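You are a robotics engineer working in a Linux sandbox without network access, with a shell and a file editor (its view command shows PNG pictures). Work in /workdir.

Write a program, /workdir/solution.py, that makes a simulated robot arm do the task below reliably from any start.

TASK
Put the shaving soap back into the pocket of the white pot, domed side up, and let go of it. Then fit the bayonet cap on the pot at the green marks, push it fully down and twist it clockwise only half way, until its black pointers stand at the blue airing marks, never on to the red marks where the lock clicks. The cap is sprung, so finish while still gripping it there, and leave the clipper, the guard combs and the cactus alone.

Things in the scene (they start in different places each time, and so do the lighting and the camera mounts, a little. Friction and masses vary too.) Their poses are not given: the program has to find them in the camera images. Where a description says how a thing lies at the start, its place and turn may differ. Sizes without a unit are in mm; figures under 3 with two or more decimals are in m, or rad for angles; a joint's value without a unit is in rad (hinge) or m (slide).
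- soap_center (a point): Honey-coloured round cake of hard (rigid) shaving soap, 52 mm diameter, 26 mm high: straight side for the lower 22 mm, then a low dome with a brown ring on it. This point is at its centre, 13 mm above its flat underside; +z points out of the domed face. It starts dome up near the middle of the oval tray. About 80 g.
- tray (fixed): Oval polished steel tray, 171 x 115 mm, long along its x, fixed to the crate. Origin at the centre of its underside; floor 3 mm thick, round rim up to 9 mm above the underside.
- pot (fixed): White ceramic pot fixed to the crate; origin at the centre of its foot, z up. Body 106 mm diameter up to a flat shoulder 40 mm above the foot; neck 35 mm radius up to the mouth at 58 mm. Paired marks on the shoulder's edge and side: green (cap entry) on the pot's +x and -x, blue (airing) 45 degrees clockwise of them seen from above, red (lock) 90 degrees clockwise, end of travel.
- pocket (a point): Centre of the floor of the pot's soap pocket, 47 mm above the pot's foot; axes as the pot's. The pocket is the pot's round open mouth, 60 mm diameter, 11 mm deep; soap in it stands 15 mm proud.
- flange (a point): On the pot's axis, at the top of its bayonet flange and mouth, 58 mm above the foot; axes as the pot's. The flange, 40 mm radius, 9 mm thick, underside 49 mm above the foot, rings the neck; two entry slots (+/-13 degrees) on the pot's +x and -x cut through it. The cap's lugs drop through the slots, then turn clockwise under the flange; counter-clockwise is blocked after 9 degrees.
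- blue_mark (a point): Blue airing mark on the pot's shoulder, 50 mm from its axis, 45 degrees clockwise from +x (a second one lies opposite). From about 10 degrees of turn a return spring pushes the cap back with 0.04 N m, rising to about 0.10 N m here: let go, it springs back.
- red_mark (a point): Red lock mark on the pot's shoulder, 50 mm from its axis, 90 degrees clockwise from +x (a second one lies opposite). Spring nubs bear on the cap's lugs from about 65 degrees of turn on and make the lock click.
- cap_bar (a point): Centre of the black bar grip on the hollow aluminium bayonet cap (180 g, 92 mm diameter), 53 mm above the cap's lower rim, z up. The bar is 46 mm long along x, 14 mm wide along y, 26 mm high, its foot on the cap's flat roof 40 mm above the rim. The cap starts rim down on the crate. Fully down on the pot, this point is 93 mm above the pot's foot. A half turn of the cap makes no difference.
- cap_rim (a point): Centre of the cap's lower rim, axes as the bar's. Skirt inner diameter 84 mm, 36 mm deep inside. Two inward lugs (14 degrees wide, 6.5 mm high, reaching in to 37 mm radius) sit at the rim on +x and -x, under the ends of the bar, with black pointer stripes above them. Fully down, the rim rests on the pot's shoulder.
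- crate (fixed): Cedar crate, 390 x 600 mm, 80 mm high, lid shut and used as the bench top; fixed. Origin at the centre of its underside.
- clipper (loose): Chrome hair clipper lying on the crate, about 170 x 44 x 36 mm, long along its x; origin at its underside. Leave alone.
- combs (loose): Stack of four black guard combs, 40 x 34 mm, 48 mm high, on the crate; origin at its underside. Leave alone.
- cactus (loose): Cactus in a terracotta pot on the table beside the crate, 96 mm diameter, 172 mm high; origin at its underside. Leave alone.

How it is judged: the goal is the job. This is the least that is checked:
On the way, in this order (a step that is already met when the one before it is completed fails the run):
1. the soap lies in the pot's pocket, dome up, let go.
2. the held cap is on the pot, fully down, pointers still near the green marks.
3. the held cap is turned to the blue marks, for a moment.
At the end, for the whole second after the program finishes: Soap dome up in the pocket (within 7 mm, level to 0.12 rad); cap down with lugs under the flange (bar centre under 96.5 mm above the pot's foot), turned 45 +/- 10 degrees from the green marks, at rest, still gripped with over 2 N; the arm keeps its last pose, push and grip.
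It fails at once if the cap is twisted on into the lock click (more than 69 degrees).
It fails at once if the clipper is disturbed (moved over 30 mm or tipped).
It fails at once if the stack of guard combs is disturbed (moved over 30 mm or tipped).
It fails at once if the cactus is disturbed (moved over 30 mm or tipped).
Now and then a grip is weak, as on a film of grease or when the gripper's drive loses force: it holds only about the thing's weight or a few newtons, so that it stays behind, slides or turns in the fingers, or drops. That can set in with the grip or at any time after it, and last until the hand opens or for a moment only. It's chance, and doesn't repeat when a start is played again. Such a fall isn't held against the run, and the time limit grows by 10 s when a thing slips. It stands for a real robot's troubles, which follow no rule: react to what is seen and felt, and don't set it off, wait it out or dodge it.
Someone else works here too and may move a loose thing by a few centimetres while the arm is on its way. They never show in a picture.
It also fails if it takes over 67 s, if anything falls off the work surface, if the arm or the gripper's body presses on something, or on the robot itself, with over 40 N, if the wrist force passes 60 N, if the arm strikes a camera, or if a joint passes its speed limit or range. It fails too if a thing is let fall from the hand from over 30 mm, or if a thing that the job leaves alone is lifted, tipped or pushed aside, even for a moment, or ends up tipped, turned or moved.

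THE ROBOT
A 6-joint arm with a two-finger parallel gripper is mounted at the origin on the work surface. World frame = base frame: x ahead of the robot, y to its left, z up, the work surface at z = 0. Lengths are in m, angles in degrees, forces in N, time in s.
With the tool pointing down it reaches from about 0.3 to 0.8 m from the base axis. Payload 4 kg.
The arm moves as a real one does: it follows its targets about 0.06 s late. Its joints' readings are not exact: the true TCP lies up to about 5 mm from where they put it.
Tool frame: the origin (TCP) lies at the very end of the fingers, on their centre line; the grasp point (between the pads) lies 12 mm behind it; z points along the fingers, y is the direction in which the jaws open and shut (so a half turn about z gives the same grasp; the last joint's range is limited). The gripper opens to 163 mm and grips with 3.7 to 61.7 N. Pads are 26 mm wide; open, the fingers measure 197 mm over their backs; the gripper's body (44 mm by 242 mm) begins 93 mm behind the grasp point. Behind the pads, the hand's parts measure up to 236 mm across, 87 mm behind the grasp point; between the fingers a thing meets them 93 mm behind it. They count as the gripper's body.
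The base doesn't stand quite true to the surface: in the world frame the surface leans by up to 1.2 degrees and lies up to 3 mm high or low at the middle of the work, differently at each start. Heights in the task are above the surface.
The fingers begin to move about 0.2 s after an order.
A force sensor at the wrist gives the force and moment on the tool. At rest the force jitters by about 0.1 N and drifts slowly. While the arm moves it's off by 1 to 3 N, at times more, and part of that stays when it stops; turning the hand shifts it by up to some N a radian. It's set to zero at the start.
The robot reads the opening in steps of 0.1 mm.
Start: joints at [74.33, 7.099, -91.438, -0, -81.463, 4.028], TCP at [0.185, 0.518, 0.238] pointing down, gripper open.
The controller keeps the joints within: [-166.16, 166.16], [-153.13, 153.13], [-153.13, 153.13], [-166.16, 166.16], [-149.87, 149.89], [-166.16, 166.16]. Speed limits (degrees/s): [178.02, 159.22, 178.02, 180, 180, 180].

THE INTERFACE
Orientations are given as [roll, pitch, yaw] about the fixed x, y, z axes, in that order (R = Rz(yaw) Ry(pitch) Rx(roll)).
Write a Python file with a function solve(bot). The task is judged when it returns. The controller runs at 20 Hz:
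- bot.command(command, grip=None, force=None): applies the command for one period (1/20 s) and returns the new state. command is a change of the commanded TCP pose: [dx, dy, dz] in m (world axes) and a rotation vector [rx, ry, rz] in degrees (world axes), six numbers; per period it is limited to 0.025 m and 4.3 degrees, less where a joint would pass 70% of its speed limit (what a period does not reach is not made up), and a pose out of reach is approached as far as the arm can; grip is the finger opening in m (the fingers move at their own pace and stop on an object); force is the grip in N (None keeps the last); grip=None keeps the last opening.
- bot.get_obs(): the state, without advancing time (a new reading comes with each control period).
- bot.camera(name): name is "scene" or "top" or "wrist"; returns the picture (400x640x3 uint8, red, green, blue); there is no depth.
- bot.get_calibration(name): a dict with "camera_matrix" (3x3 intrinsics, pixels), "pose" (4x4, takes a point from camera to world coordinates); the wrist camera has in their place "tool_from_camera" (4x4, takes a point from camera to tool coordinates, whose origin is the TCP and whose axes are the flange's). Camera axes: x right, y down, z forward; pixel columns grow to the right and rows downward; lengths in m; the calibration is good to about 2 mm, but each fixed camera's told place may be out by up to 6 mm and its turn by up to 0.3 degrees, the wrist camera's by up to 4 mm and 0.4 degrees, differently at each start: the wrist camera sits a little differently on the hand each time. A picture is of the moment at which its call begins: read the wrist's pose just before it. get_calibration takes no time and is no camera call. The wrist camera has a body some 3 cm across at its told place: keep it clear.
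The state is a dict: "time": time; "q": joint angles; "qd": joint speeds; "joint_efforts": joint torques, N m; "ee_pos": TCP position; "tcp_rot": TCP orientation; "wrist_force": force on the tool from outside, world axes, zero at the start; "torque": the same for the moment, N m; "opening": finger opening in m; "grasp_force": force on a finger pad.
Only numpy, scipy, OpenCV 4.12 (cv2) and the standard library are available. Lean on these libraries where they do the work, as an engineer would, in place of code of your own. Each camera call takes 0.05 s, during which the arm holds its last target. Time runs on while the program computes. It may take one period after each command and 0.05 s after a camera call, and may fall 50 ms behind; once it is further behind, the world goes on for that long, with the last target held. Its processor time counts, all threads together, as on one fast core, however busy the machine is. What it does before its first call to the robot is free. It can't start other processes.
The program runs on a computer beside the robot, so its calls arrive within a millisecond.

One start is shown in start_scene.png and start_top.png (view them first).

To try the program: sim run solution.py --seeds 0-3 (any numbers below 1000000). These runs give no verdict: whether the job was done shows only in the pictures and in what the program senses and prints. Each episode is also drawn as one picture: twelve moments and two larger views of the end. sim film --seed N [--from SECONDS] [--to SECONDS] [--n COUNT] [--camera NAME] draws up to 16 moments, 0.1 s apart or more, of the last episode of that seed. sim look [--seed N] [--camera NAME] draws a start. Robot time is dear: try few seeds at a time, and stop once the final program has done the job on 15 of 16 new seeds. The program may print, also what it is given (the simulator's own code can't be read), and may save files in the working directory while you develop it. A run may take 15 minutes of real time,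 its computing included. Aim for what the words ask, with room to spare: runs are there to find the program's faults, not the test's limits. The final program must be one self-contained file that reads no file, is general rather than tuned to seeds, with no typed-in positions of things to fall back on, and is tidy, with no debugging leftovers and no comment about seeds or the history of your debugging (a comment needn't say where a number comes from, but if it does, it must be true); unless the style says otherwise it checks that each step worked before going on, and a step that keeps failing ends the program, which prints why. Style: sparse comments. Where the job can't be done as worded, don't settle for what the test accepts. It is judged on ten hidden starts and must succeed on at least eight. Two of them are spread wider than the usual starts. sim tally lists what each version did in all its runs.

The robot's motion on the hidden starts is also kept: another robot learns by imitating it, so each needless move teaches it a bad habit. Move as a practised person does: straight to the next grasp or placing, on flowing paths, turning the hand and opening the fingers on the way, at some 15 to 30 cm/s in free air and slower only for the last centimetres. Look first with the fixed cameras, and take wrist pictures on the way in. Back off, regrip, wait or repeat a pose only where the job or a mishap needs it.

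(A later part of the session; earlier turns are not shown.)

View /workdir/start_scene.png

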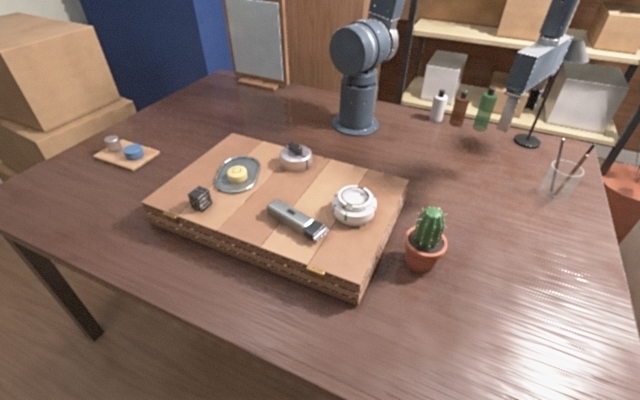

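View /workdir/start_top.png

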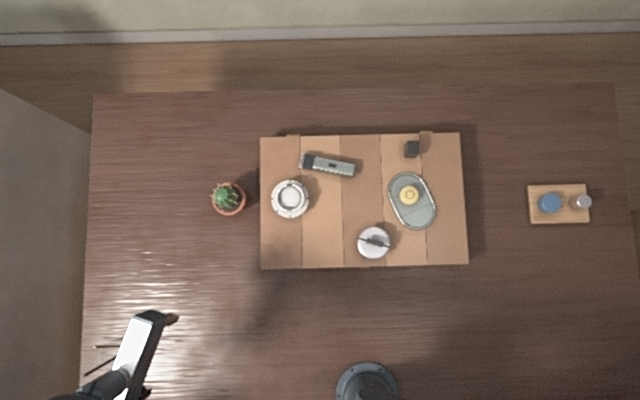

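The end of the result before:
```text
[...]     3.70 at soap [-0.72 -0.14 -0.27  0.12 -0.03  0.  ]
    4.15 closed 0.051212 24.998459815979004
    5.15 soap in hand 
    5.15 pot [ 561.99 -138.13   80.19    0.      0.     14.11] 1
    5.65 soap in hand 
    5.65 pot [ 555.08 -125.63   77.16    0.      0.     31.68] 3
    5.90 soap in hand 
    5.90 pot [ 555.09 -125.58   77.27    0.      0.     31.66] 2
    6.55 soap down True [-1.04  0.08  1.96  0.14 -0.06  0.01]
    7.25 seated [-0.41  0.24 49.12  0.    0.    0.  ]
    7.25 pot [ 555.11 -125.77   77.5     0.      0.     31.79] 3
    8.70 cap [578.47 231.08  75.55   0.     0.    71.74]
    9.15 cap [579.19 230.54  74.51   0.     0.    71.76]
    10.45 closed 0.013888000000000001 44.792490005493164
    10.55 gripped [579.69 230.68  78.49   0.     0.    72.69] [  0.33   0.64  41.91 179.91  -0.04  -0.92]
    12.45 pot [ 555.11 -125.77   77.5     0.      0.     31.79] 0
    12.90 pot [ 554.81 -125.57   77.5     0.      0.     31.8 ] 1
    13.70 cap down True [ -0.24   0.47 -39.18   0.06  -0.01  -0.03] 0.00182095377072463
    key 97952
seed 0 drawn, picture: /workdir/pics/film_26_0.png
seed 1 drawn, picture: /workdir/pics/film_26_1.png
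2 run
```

```bash
cd /workdir; cat > show.py <<'E'
import pickle,sys,cv2,numpy as np
S,I,cal=pickle.load(open(f'd2/{sys.argv[1]}.pkl','rb'))
J=[]
t0=float(sys.argv[2]) if len(sys.argv)>2 else 0
for n,o,im in I:
    if o['time']<t0: continue
    im=cv2.resize(im[70:340,180:540,::-1],None,fx=1.3,fy=1.3);cv2.putText(im,f"{o['time']:.2f}",(5,20),0,.7,(0,255,255),2);J.append(im)
J=J[:16]
while len(J)%4:J.append(J[0]*0)
cv2.imwrite('m.png',np.vstack([np.hstack(J[i:i+4]) for i in range(0,len(J),4)]))
E
cat > tr.py <<'E'
import pickle,sys,numpy as np
np.set_printoptions(precision=2,suppress=True,linewidth=190)
S,I,cal=pickle.load(open(f'd2/{sys.argv[1]}.pkl','rb'))
for c,g,o in S:
    if float(sys.argv[2])<=o['time']<=float(sys.argv[3]): print(f"{o['time']:.2f}",c[[0,1,2,5]]*[1e3,1e3,1e3,1],o['ee_pos']*1e3,o['tcp_rot'][2].round(1),o['wrist_force'],o['torque'],round(o['opening']*1e3,1),round(o['grasp_force'],1))
E
python3 show.py 6400 2; python3 tr.py 6400 6.6 7.8; python3 tr.py 6400 13.7 17
```

View /workdir/m.png

```text
6.60 [-1.07  0.45  0.08  0.  ] [469.91 108.5  169.36] 20.5 [ 1.86 -1.53 -0.71] [-0.04 -0.07 -0.02] 51.1 25.0
6.65 [-2.8   1.18  0.31  0.  ] [469.21 108.62 168.87] 20.4 [ 3.02 -1.88 -1.11] [-0.07 -0.13 -0.01] 51.1 25.0
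6.75 [-1.67  0.7   0.12  0.  ] [465.88 109.84 168.63] 20.5 [ 1.98 -1.56 -0.87] [-0.04 -0.05 -0.02] 51.1 25.0
6.80 [-0.65  0.27 -0.37  0.  ] [464.63 110.49 169.07] 20.5 [ 1.54 -1.54 -1.  ] [-0.04 -0.05 -0.01] 51.1 25.0
6.85 [-0.18  0.04 -1.12  0.  ] [463.65 111.04 169.47] 20.5 [ 2.34 -1.35 -0.24] [-0.03 -0.05 -0.02] 51.1 25.0
6.90 [ 0.01 -0.05 -1.96  0.  ] [463.36 111.37 169.29] 20.6 [ 1.28 -1.36  0.44] [-0.03 -0.04 -0.02] 51.1 25.0
6.95 [ 0.04 -0.1  -2.8   0.  ] [463.85 111.6  168.32] 20.6 [ 1.77 -1.37  0.11] [-0.05 -0.07 -0.02] 51.1 25.0
7.00 [-0.03 -0.14 -3.47  0.  ] [464.39 111.79 166.49] 20.6 [ 2.02 -1.12 -0.  ] [-0.03 -0.08 -0.02] 51.1 25.0
7.05 [-0.12 -0.15 -3.83  0.  ] [464.56 111.84 163.38] 20.6 [ 2.16 -1.99  0.31] [-0.03 -0.07 -0.02] 51.1 25.0
7.10 [-0.14 -0.15 -3.81  0.  ] [464.25 111.74 159.16] 20.6 [ 2.39 -0.87  0.23] [-0.03 -0.06 -0.02] 51.1 25.0
7.15 [-0.09 -0.15 -3.44  0.  ] [463.57 111.51 154.41] 20.6 [ 2.55 -0.59  0.32] [-0.04 -0.06 -0.01] 51.1 25.0
7.20 [ 0.01 -0.12 -2.87  0.  ] [462.79 111.25 149.88] 20.6 [ 1.47 -1.3  -1.09] [-0.03 -0.06 -0.02] 51.1 25.0
7.25 [ 0.12 -0.08 -2.21  0.  ] [462.24 111.06 146.13] 20.6 [ 1.47 -0.96 -2.28] [-0.05 -0.05 -0.02] 51.1 25.0
7.30 [ 0.15 -0.06 -1.59  0.  ] [462.14 110.87 143.48] 20.6 [ 1.78 -1.63 -1.68] [-0.06 -0.06 -0.02] 51.1 25.0
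7.35 [ 0.15 -0.03 -1.11  0.  ] [462.49 110.9  142.05] 20.6 [-2.66 -2.21 11.62] [-0.24  0.72 -0.03] 51.1 25.0
7.40 [0. 0. 0. 0.] [462.71 110.87 141.89] 20.7 [-3.07  1.45 30.74] [ 0.61  1.03 -0.03] 51.1 25.1
7.45 [0. 0. 0. 0.] [462.71 110.86 141.87] 20.7 [-3.53  1.   29.75] [ 0.51  1.13 -0.04] 51.1 25.1
7.50 [0. 0. 0. 0.] [462.71 110.87 141.87] 20.7 [-3.59  0.88 29.64] [ 0.52  1.14 -0.04] 51.1 25.1
7.55 [0. 0. 0. 0.] [462.71 110.86 141.88] 20.7 [-3.71  1.09 29.76] [ 0.52  1.14 -0.03] 51.1 25.1
7.60 [0. 0. 0. 0.] [463.12 110.98 141.47] 20.7 [ 2.94 -1.02  0.9 ] [-0.02 -0.16 -0.02] 55.4 0.0
7.65 [0. 0. 0. 0.] [463.35 111.06 141.39] 20.7 [ 1.96 -1.5   0.11] [-0.04 -0.1  -0.02] 61.9 0.0
7.70 [0.  0.  0.2 0. ] [463.33 111.06 141.36] 20.7 [ 1.88 -1.29 -0.35] [-0.04 -0.06 -0.02] 64.6 0.0
7.75 [0.   0.   1.29 0.  ] [463.31 111.06 141.35] 20.7 [ 1.77 -1.25 -0.45] [-0.04 -0.06 -0.02] 65.5 0.0
7.80 [0.   0.   3.13 0.  ] [463.17 111.   141.37] 20.7 [ 2.82 -0.74 -0.33] [-0.03 -0.11 -0.02] 65.8 0.0
13.70 [ 0.01  0.09 -1.73  0.  ] [464.19 111.83 212.75] -32.7 [ 2.28 -4.03 -1.77] [-0.13 -0.07 -0.05] 13.8 44.8
13.75 [ 0.01  0.04 -1.83  0.  ] [464.03 111.77 210.82] -32.8 [ 1.98 -3.7  -1.44] [-0.12 -0.08 -0.05] 13.8 44.8
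13.85 [ 0.   -0.02 -0.69 -0.  ] [463.03 111.44 206.84] -32.8 [ 1.47 -4.03 -1.98] [-0.13 -0.04 -0.04] 13.8 44.8
13.90 [ 0.02 -0.12 -0.58 -0.  ] [462.86 111.39 205.79] -32.8 [ 1.49 -4.18 -1.87] [-0.13 -0.04 -0.04] 13.8 44.8
13.95 [ 0.03 -0.22 -1.08 -0.01] [463.1  111.46 205.11] -32.8 [ 1.22 -3.97 -1.61] [-0.12 -0.06 -0.04] 13.8 44.8
14.00 [ 0.03 -0.22 -1.94 -0.01] [463.46 111.51 204.32] -32.8 [ 1.89 -3.47 -0.94] [-0.12 -0.07 -0.05] 13.8 44.8
14.05 [-0.03 -0.27 -2.87 -0.  ] [463.83 111.43 202.87] -32.8 [ 1.77 -3.48 -1.33] [-0.12 -0.08 -0.04] 13.8 44.8
14.10 [-0.1  -0.17 -3.73 -0.  ] [464.   111.39 200.34] -32.8 [ 1.81 -3.49 -0.09] [-0.13 -0.08 -0.05] 13.8 44.8
14.15 [-0.13 -0.15 -4.38  0.  ] [463.85 111.29 196.64] -32.7 [ 1.96 -2.64 -1.44] [-0.12 -0.08 -0.05] 13.8 44.8
14.20 [-0.11 -0.13 -4.72  0.  ] [463.45 111.1  191.96] -32.7 [ 2.07 -3.64 -1.56] [-0.13 -0.07 -0.05] 13.8 44.8
14.25 [-0.05 -0.1  -4.71  0.  ] [462.92 110.89 186.74] -32.7 [ 2.47 -4.33 -2.17] [-0.13 -0.06 -0.04] 13.8 44.8
14.30 [ 0.03 -0.07 -4.33  0.  ] [462.39 110.69 181.42] -32.7 [ 2.14 -3.42 -1.88] [-0.14 -0.05 -0.05] 13.8 44.8
14.35 [ 0.11 -0.04 -3.68  0.  ] [462.02 110.54 176.52] -32.7 [ 2.26 -3.93 -2.41] [-0.12 -0.06 -0.04] 13.8 44.8
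14.40 [ 0.15 -0.02 -2.91  0.  ] [461.88 110.48 172.4 ] -32.7 [ 2.53 -5.14 -2.69] [-0.13 -0.06 -0.04] 13.8 44.8
14.45 [ 0.15 -0.01 -2.15  0.  ] [461.99 110.49 169.27] -32.6 [ 1.9  -3.84 -2.91] [-0.13 -0.05 -0.04] 13.8 44.8
14.50 [ 0.15 -0.01 -1.51  0.  ] [462.29 110.56 167.12] -32.6 [ 2.27 -3.45 -1.94] [-0.12 -0.06 -0.04] 13.8 44.8
14.55 [ 0.13 -0.02 -1.09  0.  ] [462.7  110.68 165.83] -32.6 [ 2.17 -4.   -2.36] [-0.13 -0.06 -0.04] 13.8 44.8
14.60 [ 0.06 -0.04 -0.95  0.  ] [463.13 110.67 165.41] -32.6 [ 0.43 -5.05  9.78] [-0.06  0.7   0.03] 13.8 44.8
14.65 [0. 0. 0. 0.] [463.34 110.7  165.36] -32.6 [-0.44 -5.01 11.52] [0.08 0.92 0.05] 13.8 44.8
14.75 [ 0.    0.    0.   -0.03] [463.56 110.77 165.35] -32.6 [-0.39 -4.63 11.22] [0.16 0.9  0.04] 13.8 44.8
14.80 [ 0.    0.    0.   -0.22] [463.56 110.78 165.36] -32.6 [-0.35 -4.61 11.1 ] [0.15 0.9  0.04] 13.8 44.8
14.85 [ 0.    0.    0.   -0.56] [463.58 110.77 165.37] -32.8 [-0.07 -5.38 11.73] [-0.02  0.81  0.07] 13.8 44.8
14.90 [ 0.    0.    0.   -1.01] [463.59 110.76 165.38] -33.4 [ 0.01 -6.07 12.22] [-0.11  0.75  0.07] 13.8 44.8
14.95 [ 0.    0.    0.   -1.49] [463.6  110.71 165.38] -34.4 [-0.11 -5.81 12.26] [-0.05  0.79  0.07] 13.8 44.8
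15.00 [ 0.    0.    0.   -1.94] [463.62 110.66 165.4 ] -35.8 [-0.18 -6.2  12.42] [-0.1   0.8   0.07] 13.8 44.8
15.05 [ 0.    0.    0.   -2.28] [463.64 110.63 165.41] -37.7 [-0.26 -6.65 13.96] [-0.12  0.81  0.07] 13.8 44.8
15.10 [ 0.    0.    0.   -2.47] [463.66 110.62 165.42] -39.9 [-0.17 -5.11 14.39] [-0.13  0.83  0.07] 13.8 44.8
15.15 [ 0.   0.   0.  -2.5] [463.66 110.57 165.42] -42.2 [-1.23 -6.13 13.2 ] [-0.29  0.94  0.12] 13.8 44.9
15.20 [ 0.   0.   0.  -2.5] [463.65 110.54 165.41] -44.7 [-0.88 -7.41 13.54] [-0.27  1.07  0.11] 13.8 44.9
15.25 [ 0.   0.   0.  -2.5] [463.65 110.53 165.42] -47.2 [-1.04 -6.66 13.88] [-0.29  1.13  0.12] 13.8 44.9
15.30 [ 0.   0.   0.  -2.5] [463.65 110.54 165.42] -49.7 [-2.02 -7.52 14.07] [-0.31  1.17  0.13] 13.8 44.9
15.35 [ 0.   0.   0.  -2.5] [463.64 110.53 165.4 ] -52.2 [-1.44 -8.17 12.76] [-0.28  1.16  0.12] 13.8 44.9
15.40 [ 0.   0.   0.  -2.5] [463.65 110.54 165.41] -54.7 [-1.83 -7.79 14.5 ] [-0.28  1.2   0.13] 13.8 44.9
15.45 [ 0.   0.   0.  -2.5] [463.64 110.53 165.41] -57.2 [-1.54 -6.94 14.78] [-0.28  1.25  0.14] 13.8 44.9
15.50 [ 0.   0.   0.  -2.5] [463.64 110.53 165.42] -59.7 [-2.14 -8.22 15.07] [-0.29  1.3   0.13] 13.8 45.0
15.55 [ 0.   0.   0.  -2.5] [463.64 110.54 165.42] -62.2 [-2.85 -8.84 14.11] [-0.29  1.34  0.15] 13.8 45.0
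15.60 [ 0.   0.   0.  -2.5] [463.64 110.54 165.42] -64.7 [-1.86 -8.49 15.06] [-0.24  1.33  0.15] 13.8 45.0
15.65 [ 0.    0.    0.   -2.47] [463.66 110.54 165.43] -67.2 [-1.56 -9.   14.58] [-0.21  1.3   0.16] 13.8 45.0
15.70 [ 0.    0.    0.   -2.28] [463.66 110.55 165.44] -69.6 [-2.32 -7.6  15.43] [-0.17  1.27  0.17] 13.8 45.0
15.75 [ 0.    0.    0.   -1.94] [463.66 110.55 165.44] -71.9 [-1.28 -8.01 15.23] [-0.17  1.23  0.17] 13.8 45.0
15.80 [ 0.    0.    0.   -1.49] [463.67 110.55 165.44] -73.8 [-2.03 -7.06 15.5 ] [-0.14  1.2   0.17] 13.8 45.0
15.85 [ 0.    0.    0.   -1.01] [463.68 110.55 165.45] -75.3 [-2.02 -7.38 15.66] [-0.12  1.18  0.18] 13.8 45.0
15.90 [ 0.    0.    0.   -0.56] [463.69 110.55 165.45] -76.4 [-1.78 -7.37 15.57] [-0.11  1.15  0.17] 13.8 45.0
15.95 [ 0.    0.    0.   -0.22] [463.68 110.55 165.45] -77.0 [-1.92 -7.05 15.78] [-0.11  1.14  0.17] 13.8 45.0
16.00 [ 0.    0.    0.   -0.03] [463.69 110.55 165.46] -77.3 [-1.98 -7.36 16.14] [-0.11  1.14  0.18] 13.8 45.0
16.05 [0. 0. 0. 0.] [463.68 110.55 165.45] -77.4 [-2.12 -7.53 15.88] [-0.11  1.13  0.18] 13.8 45.0
16.10 [0. 0. 0. 0.] [463.69 110.55 165.45] -77.5 [-1.71 -7.32 16.1 ] [-0.11  1.12  0.18] 13.8 45.0
16.15 [0. 0. 0. 0.] [463.68 110.55 165.45] -77.5 [-2.07 -7.46 15.88] [-0.11  1.14  0.18] 13.8 45.0
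16.20 [0. 0. 0. 0.] [463.68 110.55 165.45] -77.5 [-2.02 -7.47 15.87] [-0.12  1.14  0.18] 13.8 45.0
16.25 [0. 0. 0. 0.] [463.69 110.55 165.46] -77.5 [-1.99 -7.42 15.83] [-0.11  1.14  0.18] 13.8 45.0
16.30 [0. 0. 0. 0.] [463.68 110.55 165.45] -77.5 [-1.92 -7.53 15.8 ] [-0.11  1.14  0.19] 13.8 45.0
16.35 [0. 0. 0. 0.] [463.69 110.55 165.45] -77.5 [-2.   -7.31 15.96] [-0.11  1.14  0.18] 13.8 45.0
```

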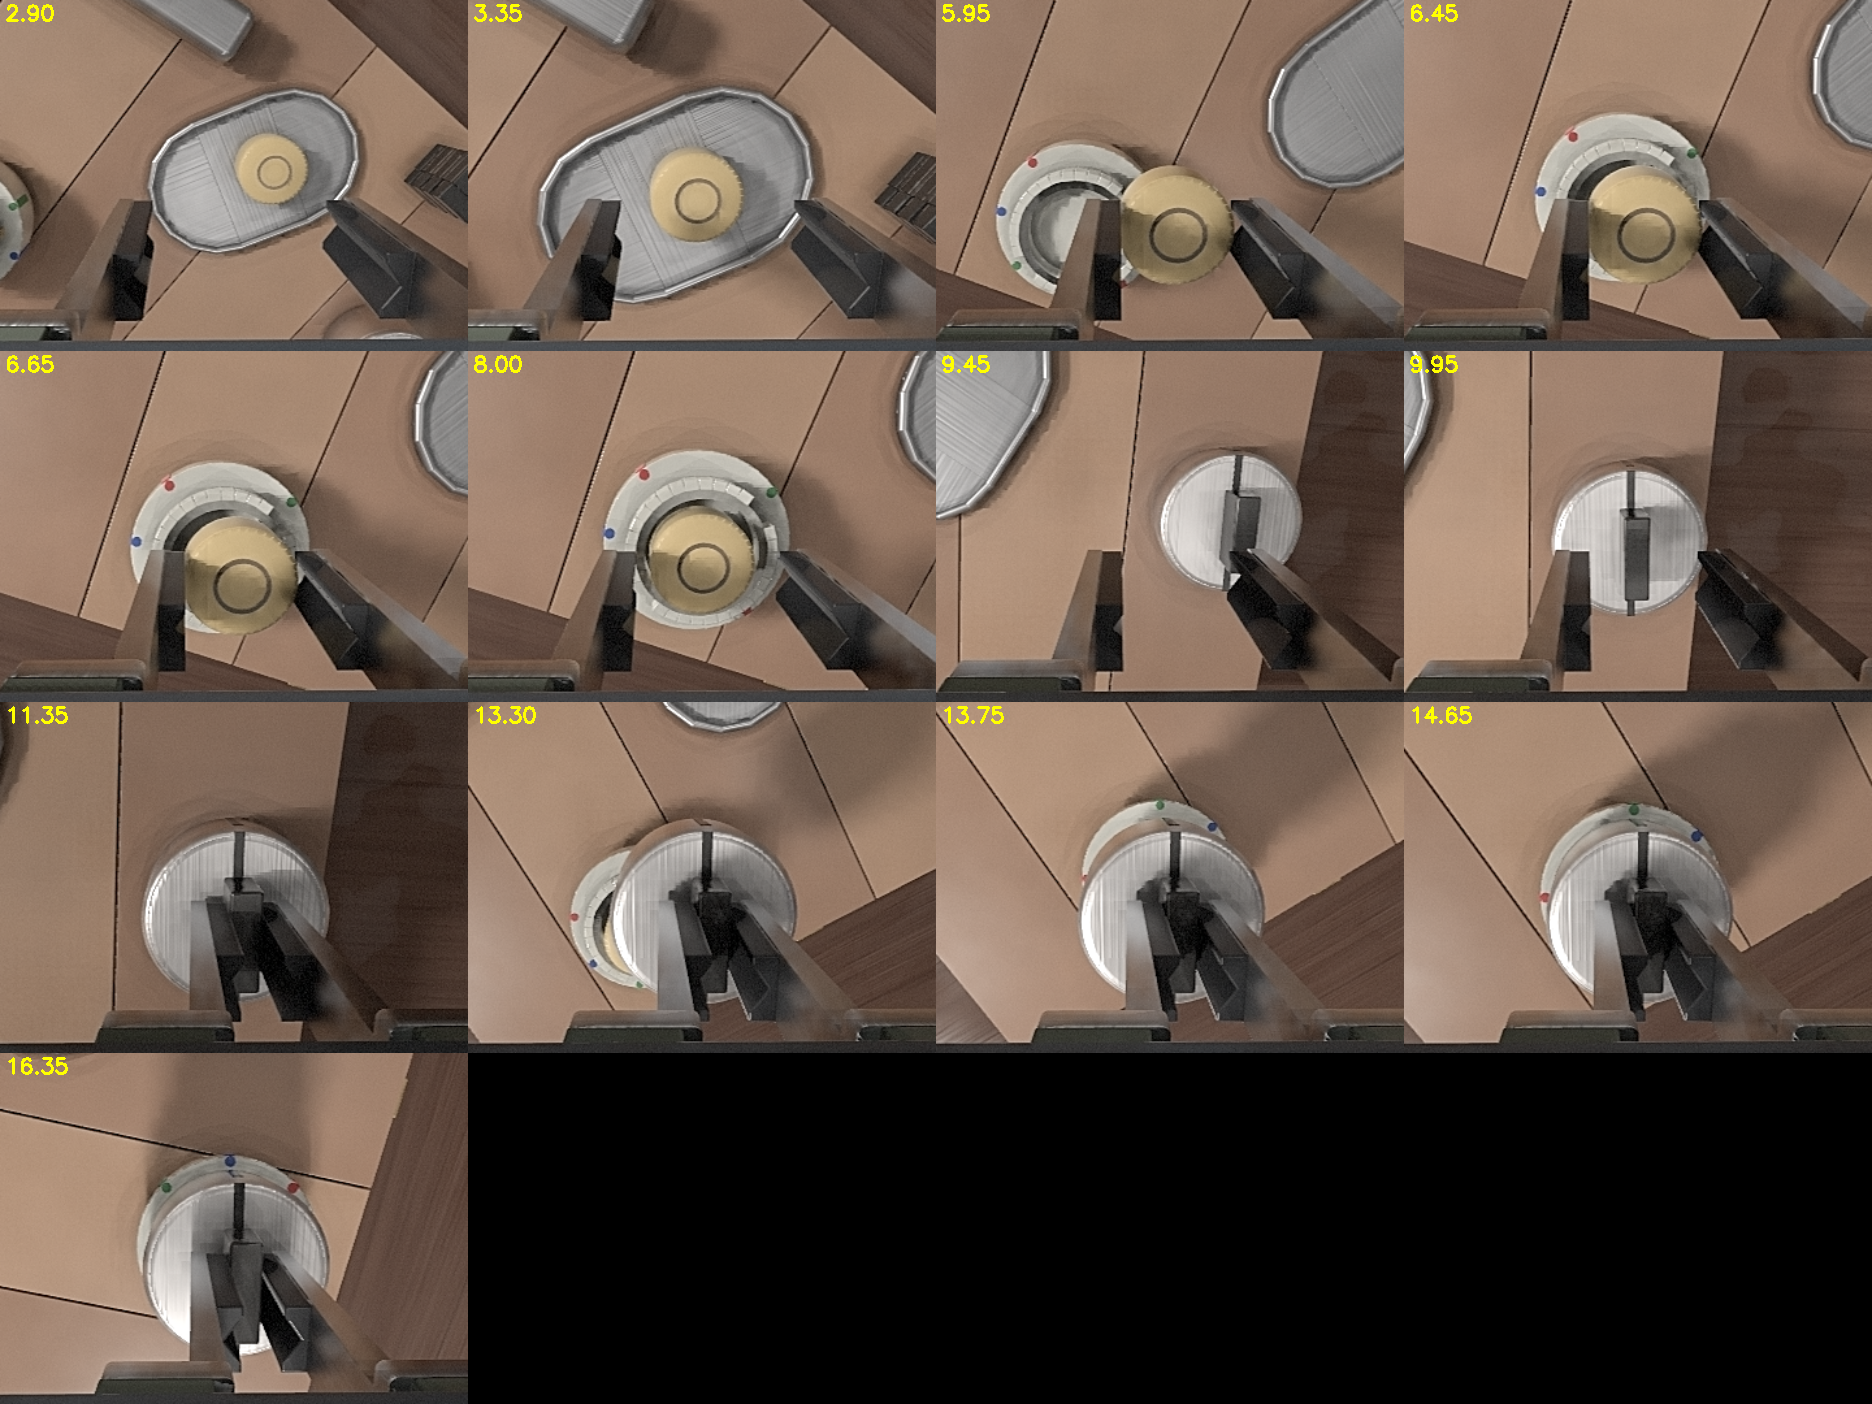

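```bash
cd /workdir; cat > cal_mid.py <<'E'
def solve(bot):
    j=Job(bot);a=j.arm
    def touch(z0):
        a.aim(Z,z0+.006,.7);j.run_until(0);j.wait(.2);f=a.steady_force()[2]
        for i in range(60):
            a.base[2]-=.0004;a.step()
            if a.state['wrist_force'][2]-f>2.5:break
        log('TOUCH true-minus-vision mm',round((a.pose[2]-z0)*1e3,2))
    a.grip=.08
    t=lambda:hand_on(j.soap,.048,40)
    j.head_for(t(),a.sent[2],0);j.home_in(j.see_soap,t);j.run_until(0);j.see_soap(a.look());a.grip=0.0;j.wait(.7);touch(j.soap[2]+SOAP_H)
    a.grip=.1
    t=lambda:hand_on(j.pot,.08,20)
    j.head_for(t(),.19,.7);j.home_in(j.see_pot,t);j.run_until(0);j.see_pot(a.look());a.grip=0.0;j.wait(.9);touch(j.pot[2]+POCKET)
    y=wrap(j.cap[5])
    t=lambda:hand_on(j.cap,.082,y+wrap(j.cap[5]-y))
    j.head_for(t(),.19,.9);j.wait(.6);a.grip=.05;j.home_in(j.see_cap,t);j.run_until(0);j.see_cap(a.look());touch(j.cap[2]+ROOF);j.see_cap(a.look())
E
cat vis.py mot.py cal_mid.py dev_tail.py > dev.py; sim run dev.py --seeds 3-5
```

```text
seed 3: ran (17.15 s)
  peaks (forces smoothed over 0.04 s; joint_speed as a share of its limit): {'wrist_N': 18.59, 'joint_speed': 0.21}; upsets: ['cap was moved 25 mm at 1.7 s']
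  printed:
    2.70 soap [505.45 -60.41  77.52   0.     0.     0.  ]
    3.20 soap [505.77 -61.29  77.3    0.     0.     0.  ]
    3.60 soap [505.68 -61.39  76.91   0.     0.     0.  ]
    6.35 TOUCH true-minus-vision mm -1.85
    7.60 pot [ 491.88 -213.95   72.48    0.      0.      6.02] 4
    8.05 pot [ 491.86 -214.26   72.4     0.      0.      6.09] 5
    8.45 pot [ 491.87 -214.3    72.38    0.      0.      6.14] 5
    11.20 TOUCH true-minus-vision mm -0.0
    13.15 cap [578.83 127.09  75.35   0.     0.    84.42]
    13.65 cap [579.29 127.25  73.94   0.     0.    84.05]
    14.05 cap [579.26 127.29  74.4    0.     0.    84.01]
    15.75 TOUCH true-minus-vision mm 1.8
    15.85 cap [579.48 127.26  74.53   0.     0.    84.07]
    key 79904
seed 4: ran (17.15 s)
  peaks (forces smoothed over 0.04 s; joint_speed as a share of its limit): {'wrist_N': 19.89, 'joint_speed': 0.32}
  printed:
    2.40 soap [683.11 200.09  83.69   0.     0.     0.  ]
    2.90 soap [683.67 199.64  83.95   0.     0.     0.  ]
    3.30 soap [683.67 199.64  83.96   0.     0.     0.  ]
    6.20 TOUCH true-minus-vision mm -2.81
    7.90 pot [560.94 -62.09  85.54   0.     0.   152.62] 3
    8.40 pot [559.67 -62.93  84.72   0.     0.   152.21] 5
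    8.80 pot [559.34 -62.92  83.88   0.     0.   151.99] 5
    11.75 TOUCH true-minus-vision mm -1.55
    13.20 cap [ 503.06 -228.13   83.35    0.      0.    140.14]
    13.70 cap [ 502.58 -228.64   81.57    0.      0.    140.09]
    14.10 cap [ 502.61 -228.63   81.71    0.      0.    140.12]
    15.75 TOUCH true-minus-vision mm 2.12
    15.85 cap [ 502.39 -229.06   81.19    0.      0.    140.2 ]
    key 8704
seed 5: ran (18.15 s)
  peaks (forces smoothed over 0.04 s; joint_speed as a share of its limit): {'wrist_N': 26.62, 'joint_speed': 0.42}
  printed:
    3.20 soap [ 547.28 -196.18   75.34    0.      0.      0.  ]
    3.65 soap [ 547.29 -196.78   75.31    0.      0.      0.  ]
    4.05 soap [ 547.32 -196.74   75.5     0.      0.      0.  ]
    6.75 TOUCH true-minus-vision mm -1.91
    8.80 pot [580.79 192.06  79.49   0.     0.   165.82] 5
    9.30 pot [581.04 191.98  78.96   0.     0.   165.87] 5
    9.70 pot [581.   191.95  78.61   0.     0.   165.84] 5
    12.35 TOUCH true-minus-vision mm 0.07
    14.30 cap [449.31  98.06  75.75   0.     0.   107.3 ]
    14.80 cap [449.03  98.38  74.68   0.     0.   107.07]
    15.20 cap [449.04  98.32  74.62   0.     0.   107.05]
    16.75 TOUCH true-minus-vision mm 2.7
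    16.85 cap [448.97  98.36  73.93   0.     0.   107.06]
    key 48384
seed 3 drawn, picture: /workdir/pics/film_29_3.png
seed 4 drawn, picture: /workdir/pics/film_29_4.png
seed 5 drawn, picture: /workdir/pics/film_29_5.png
3 run
```

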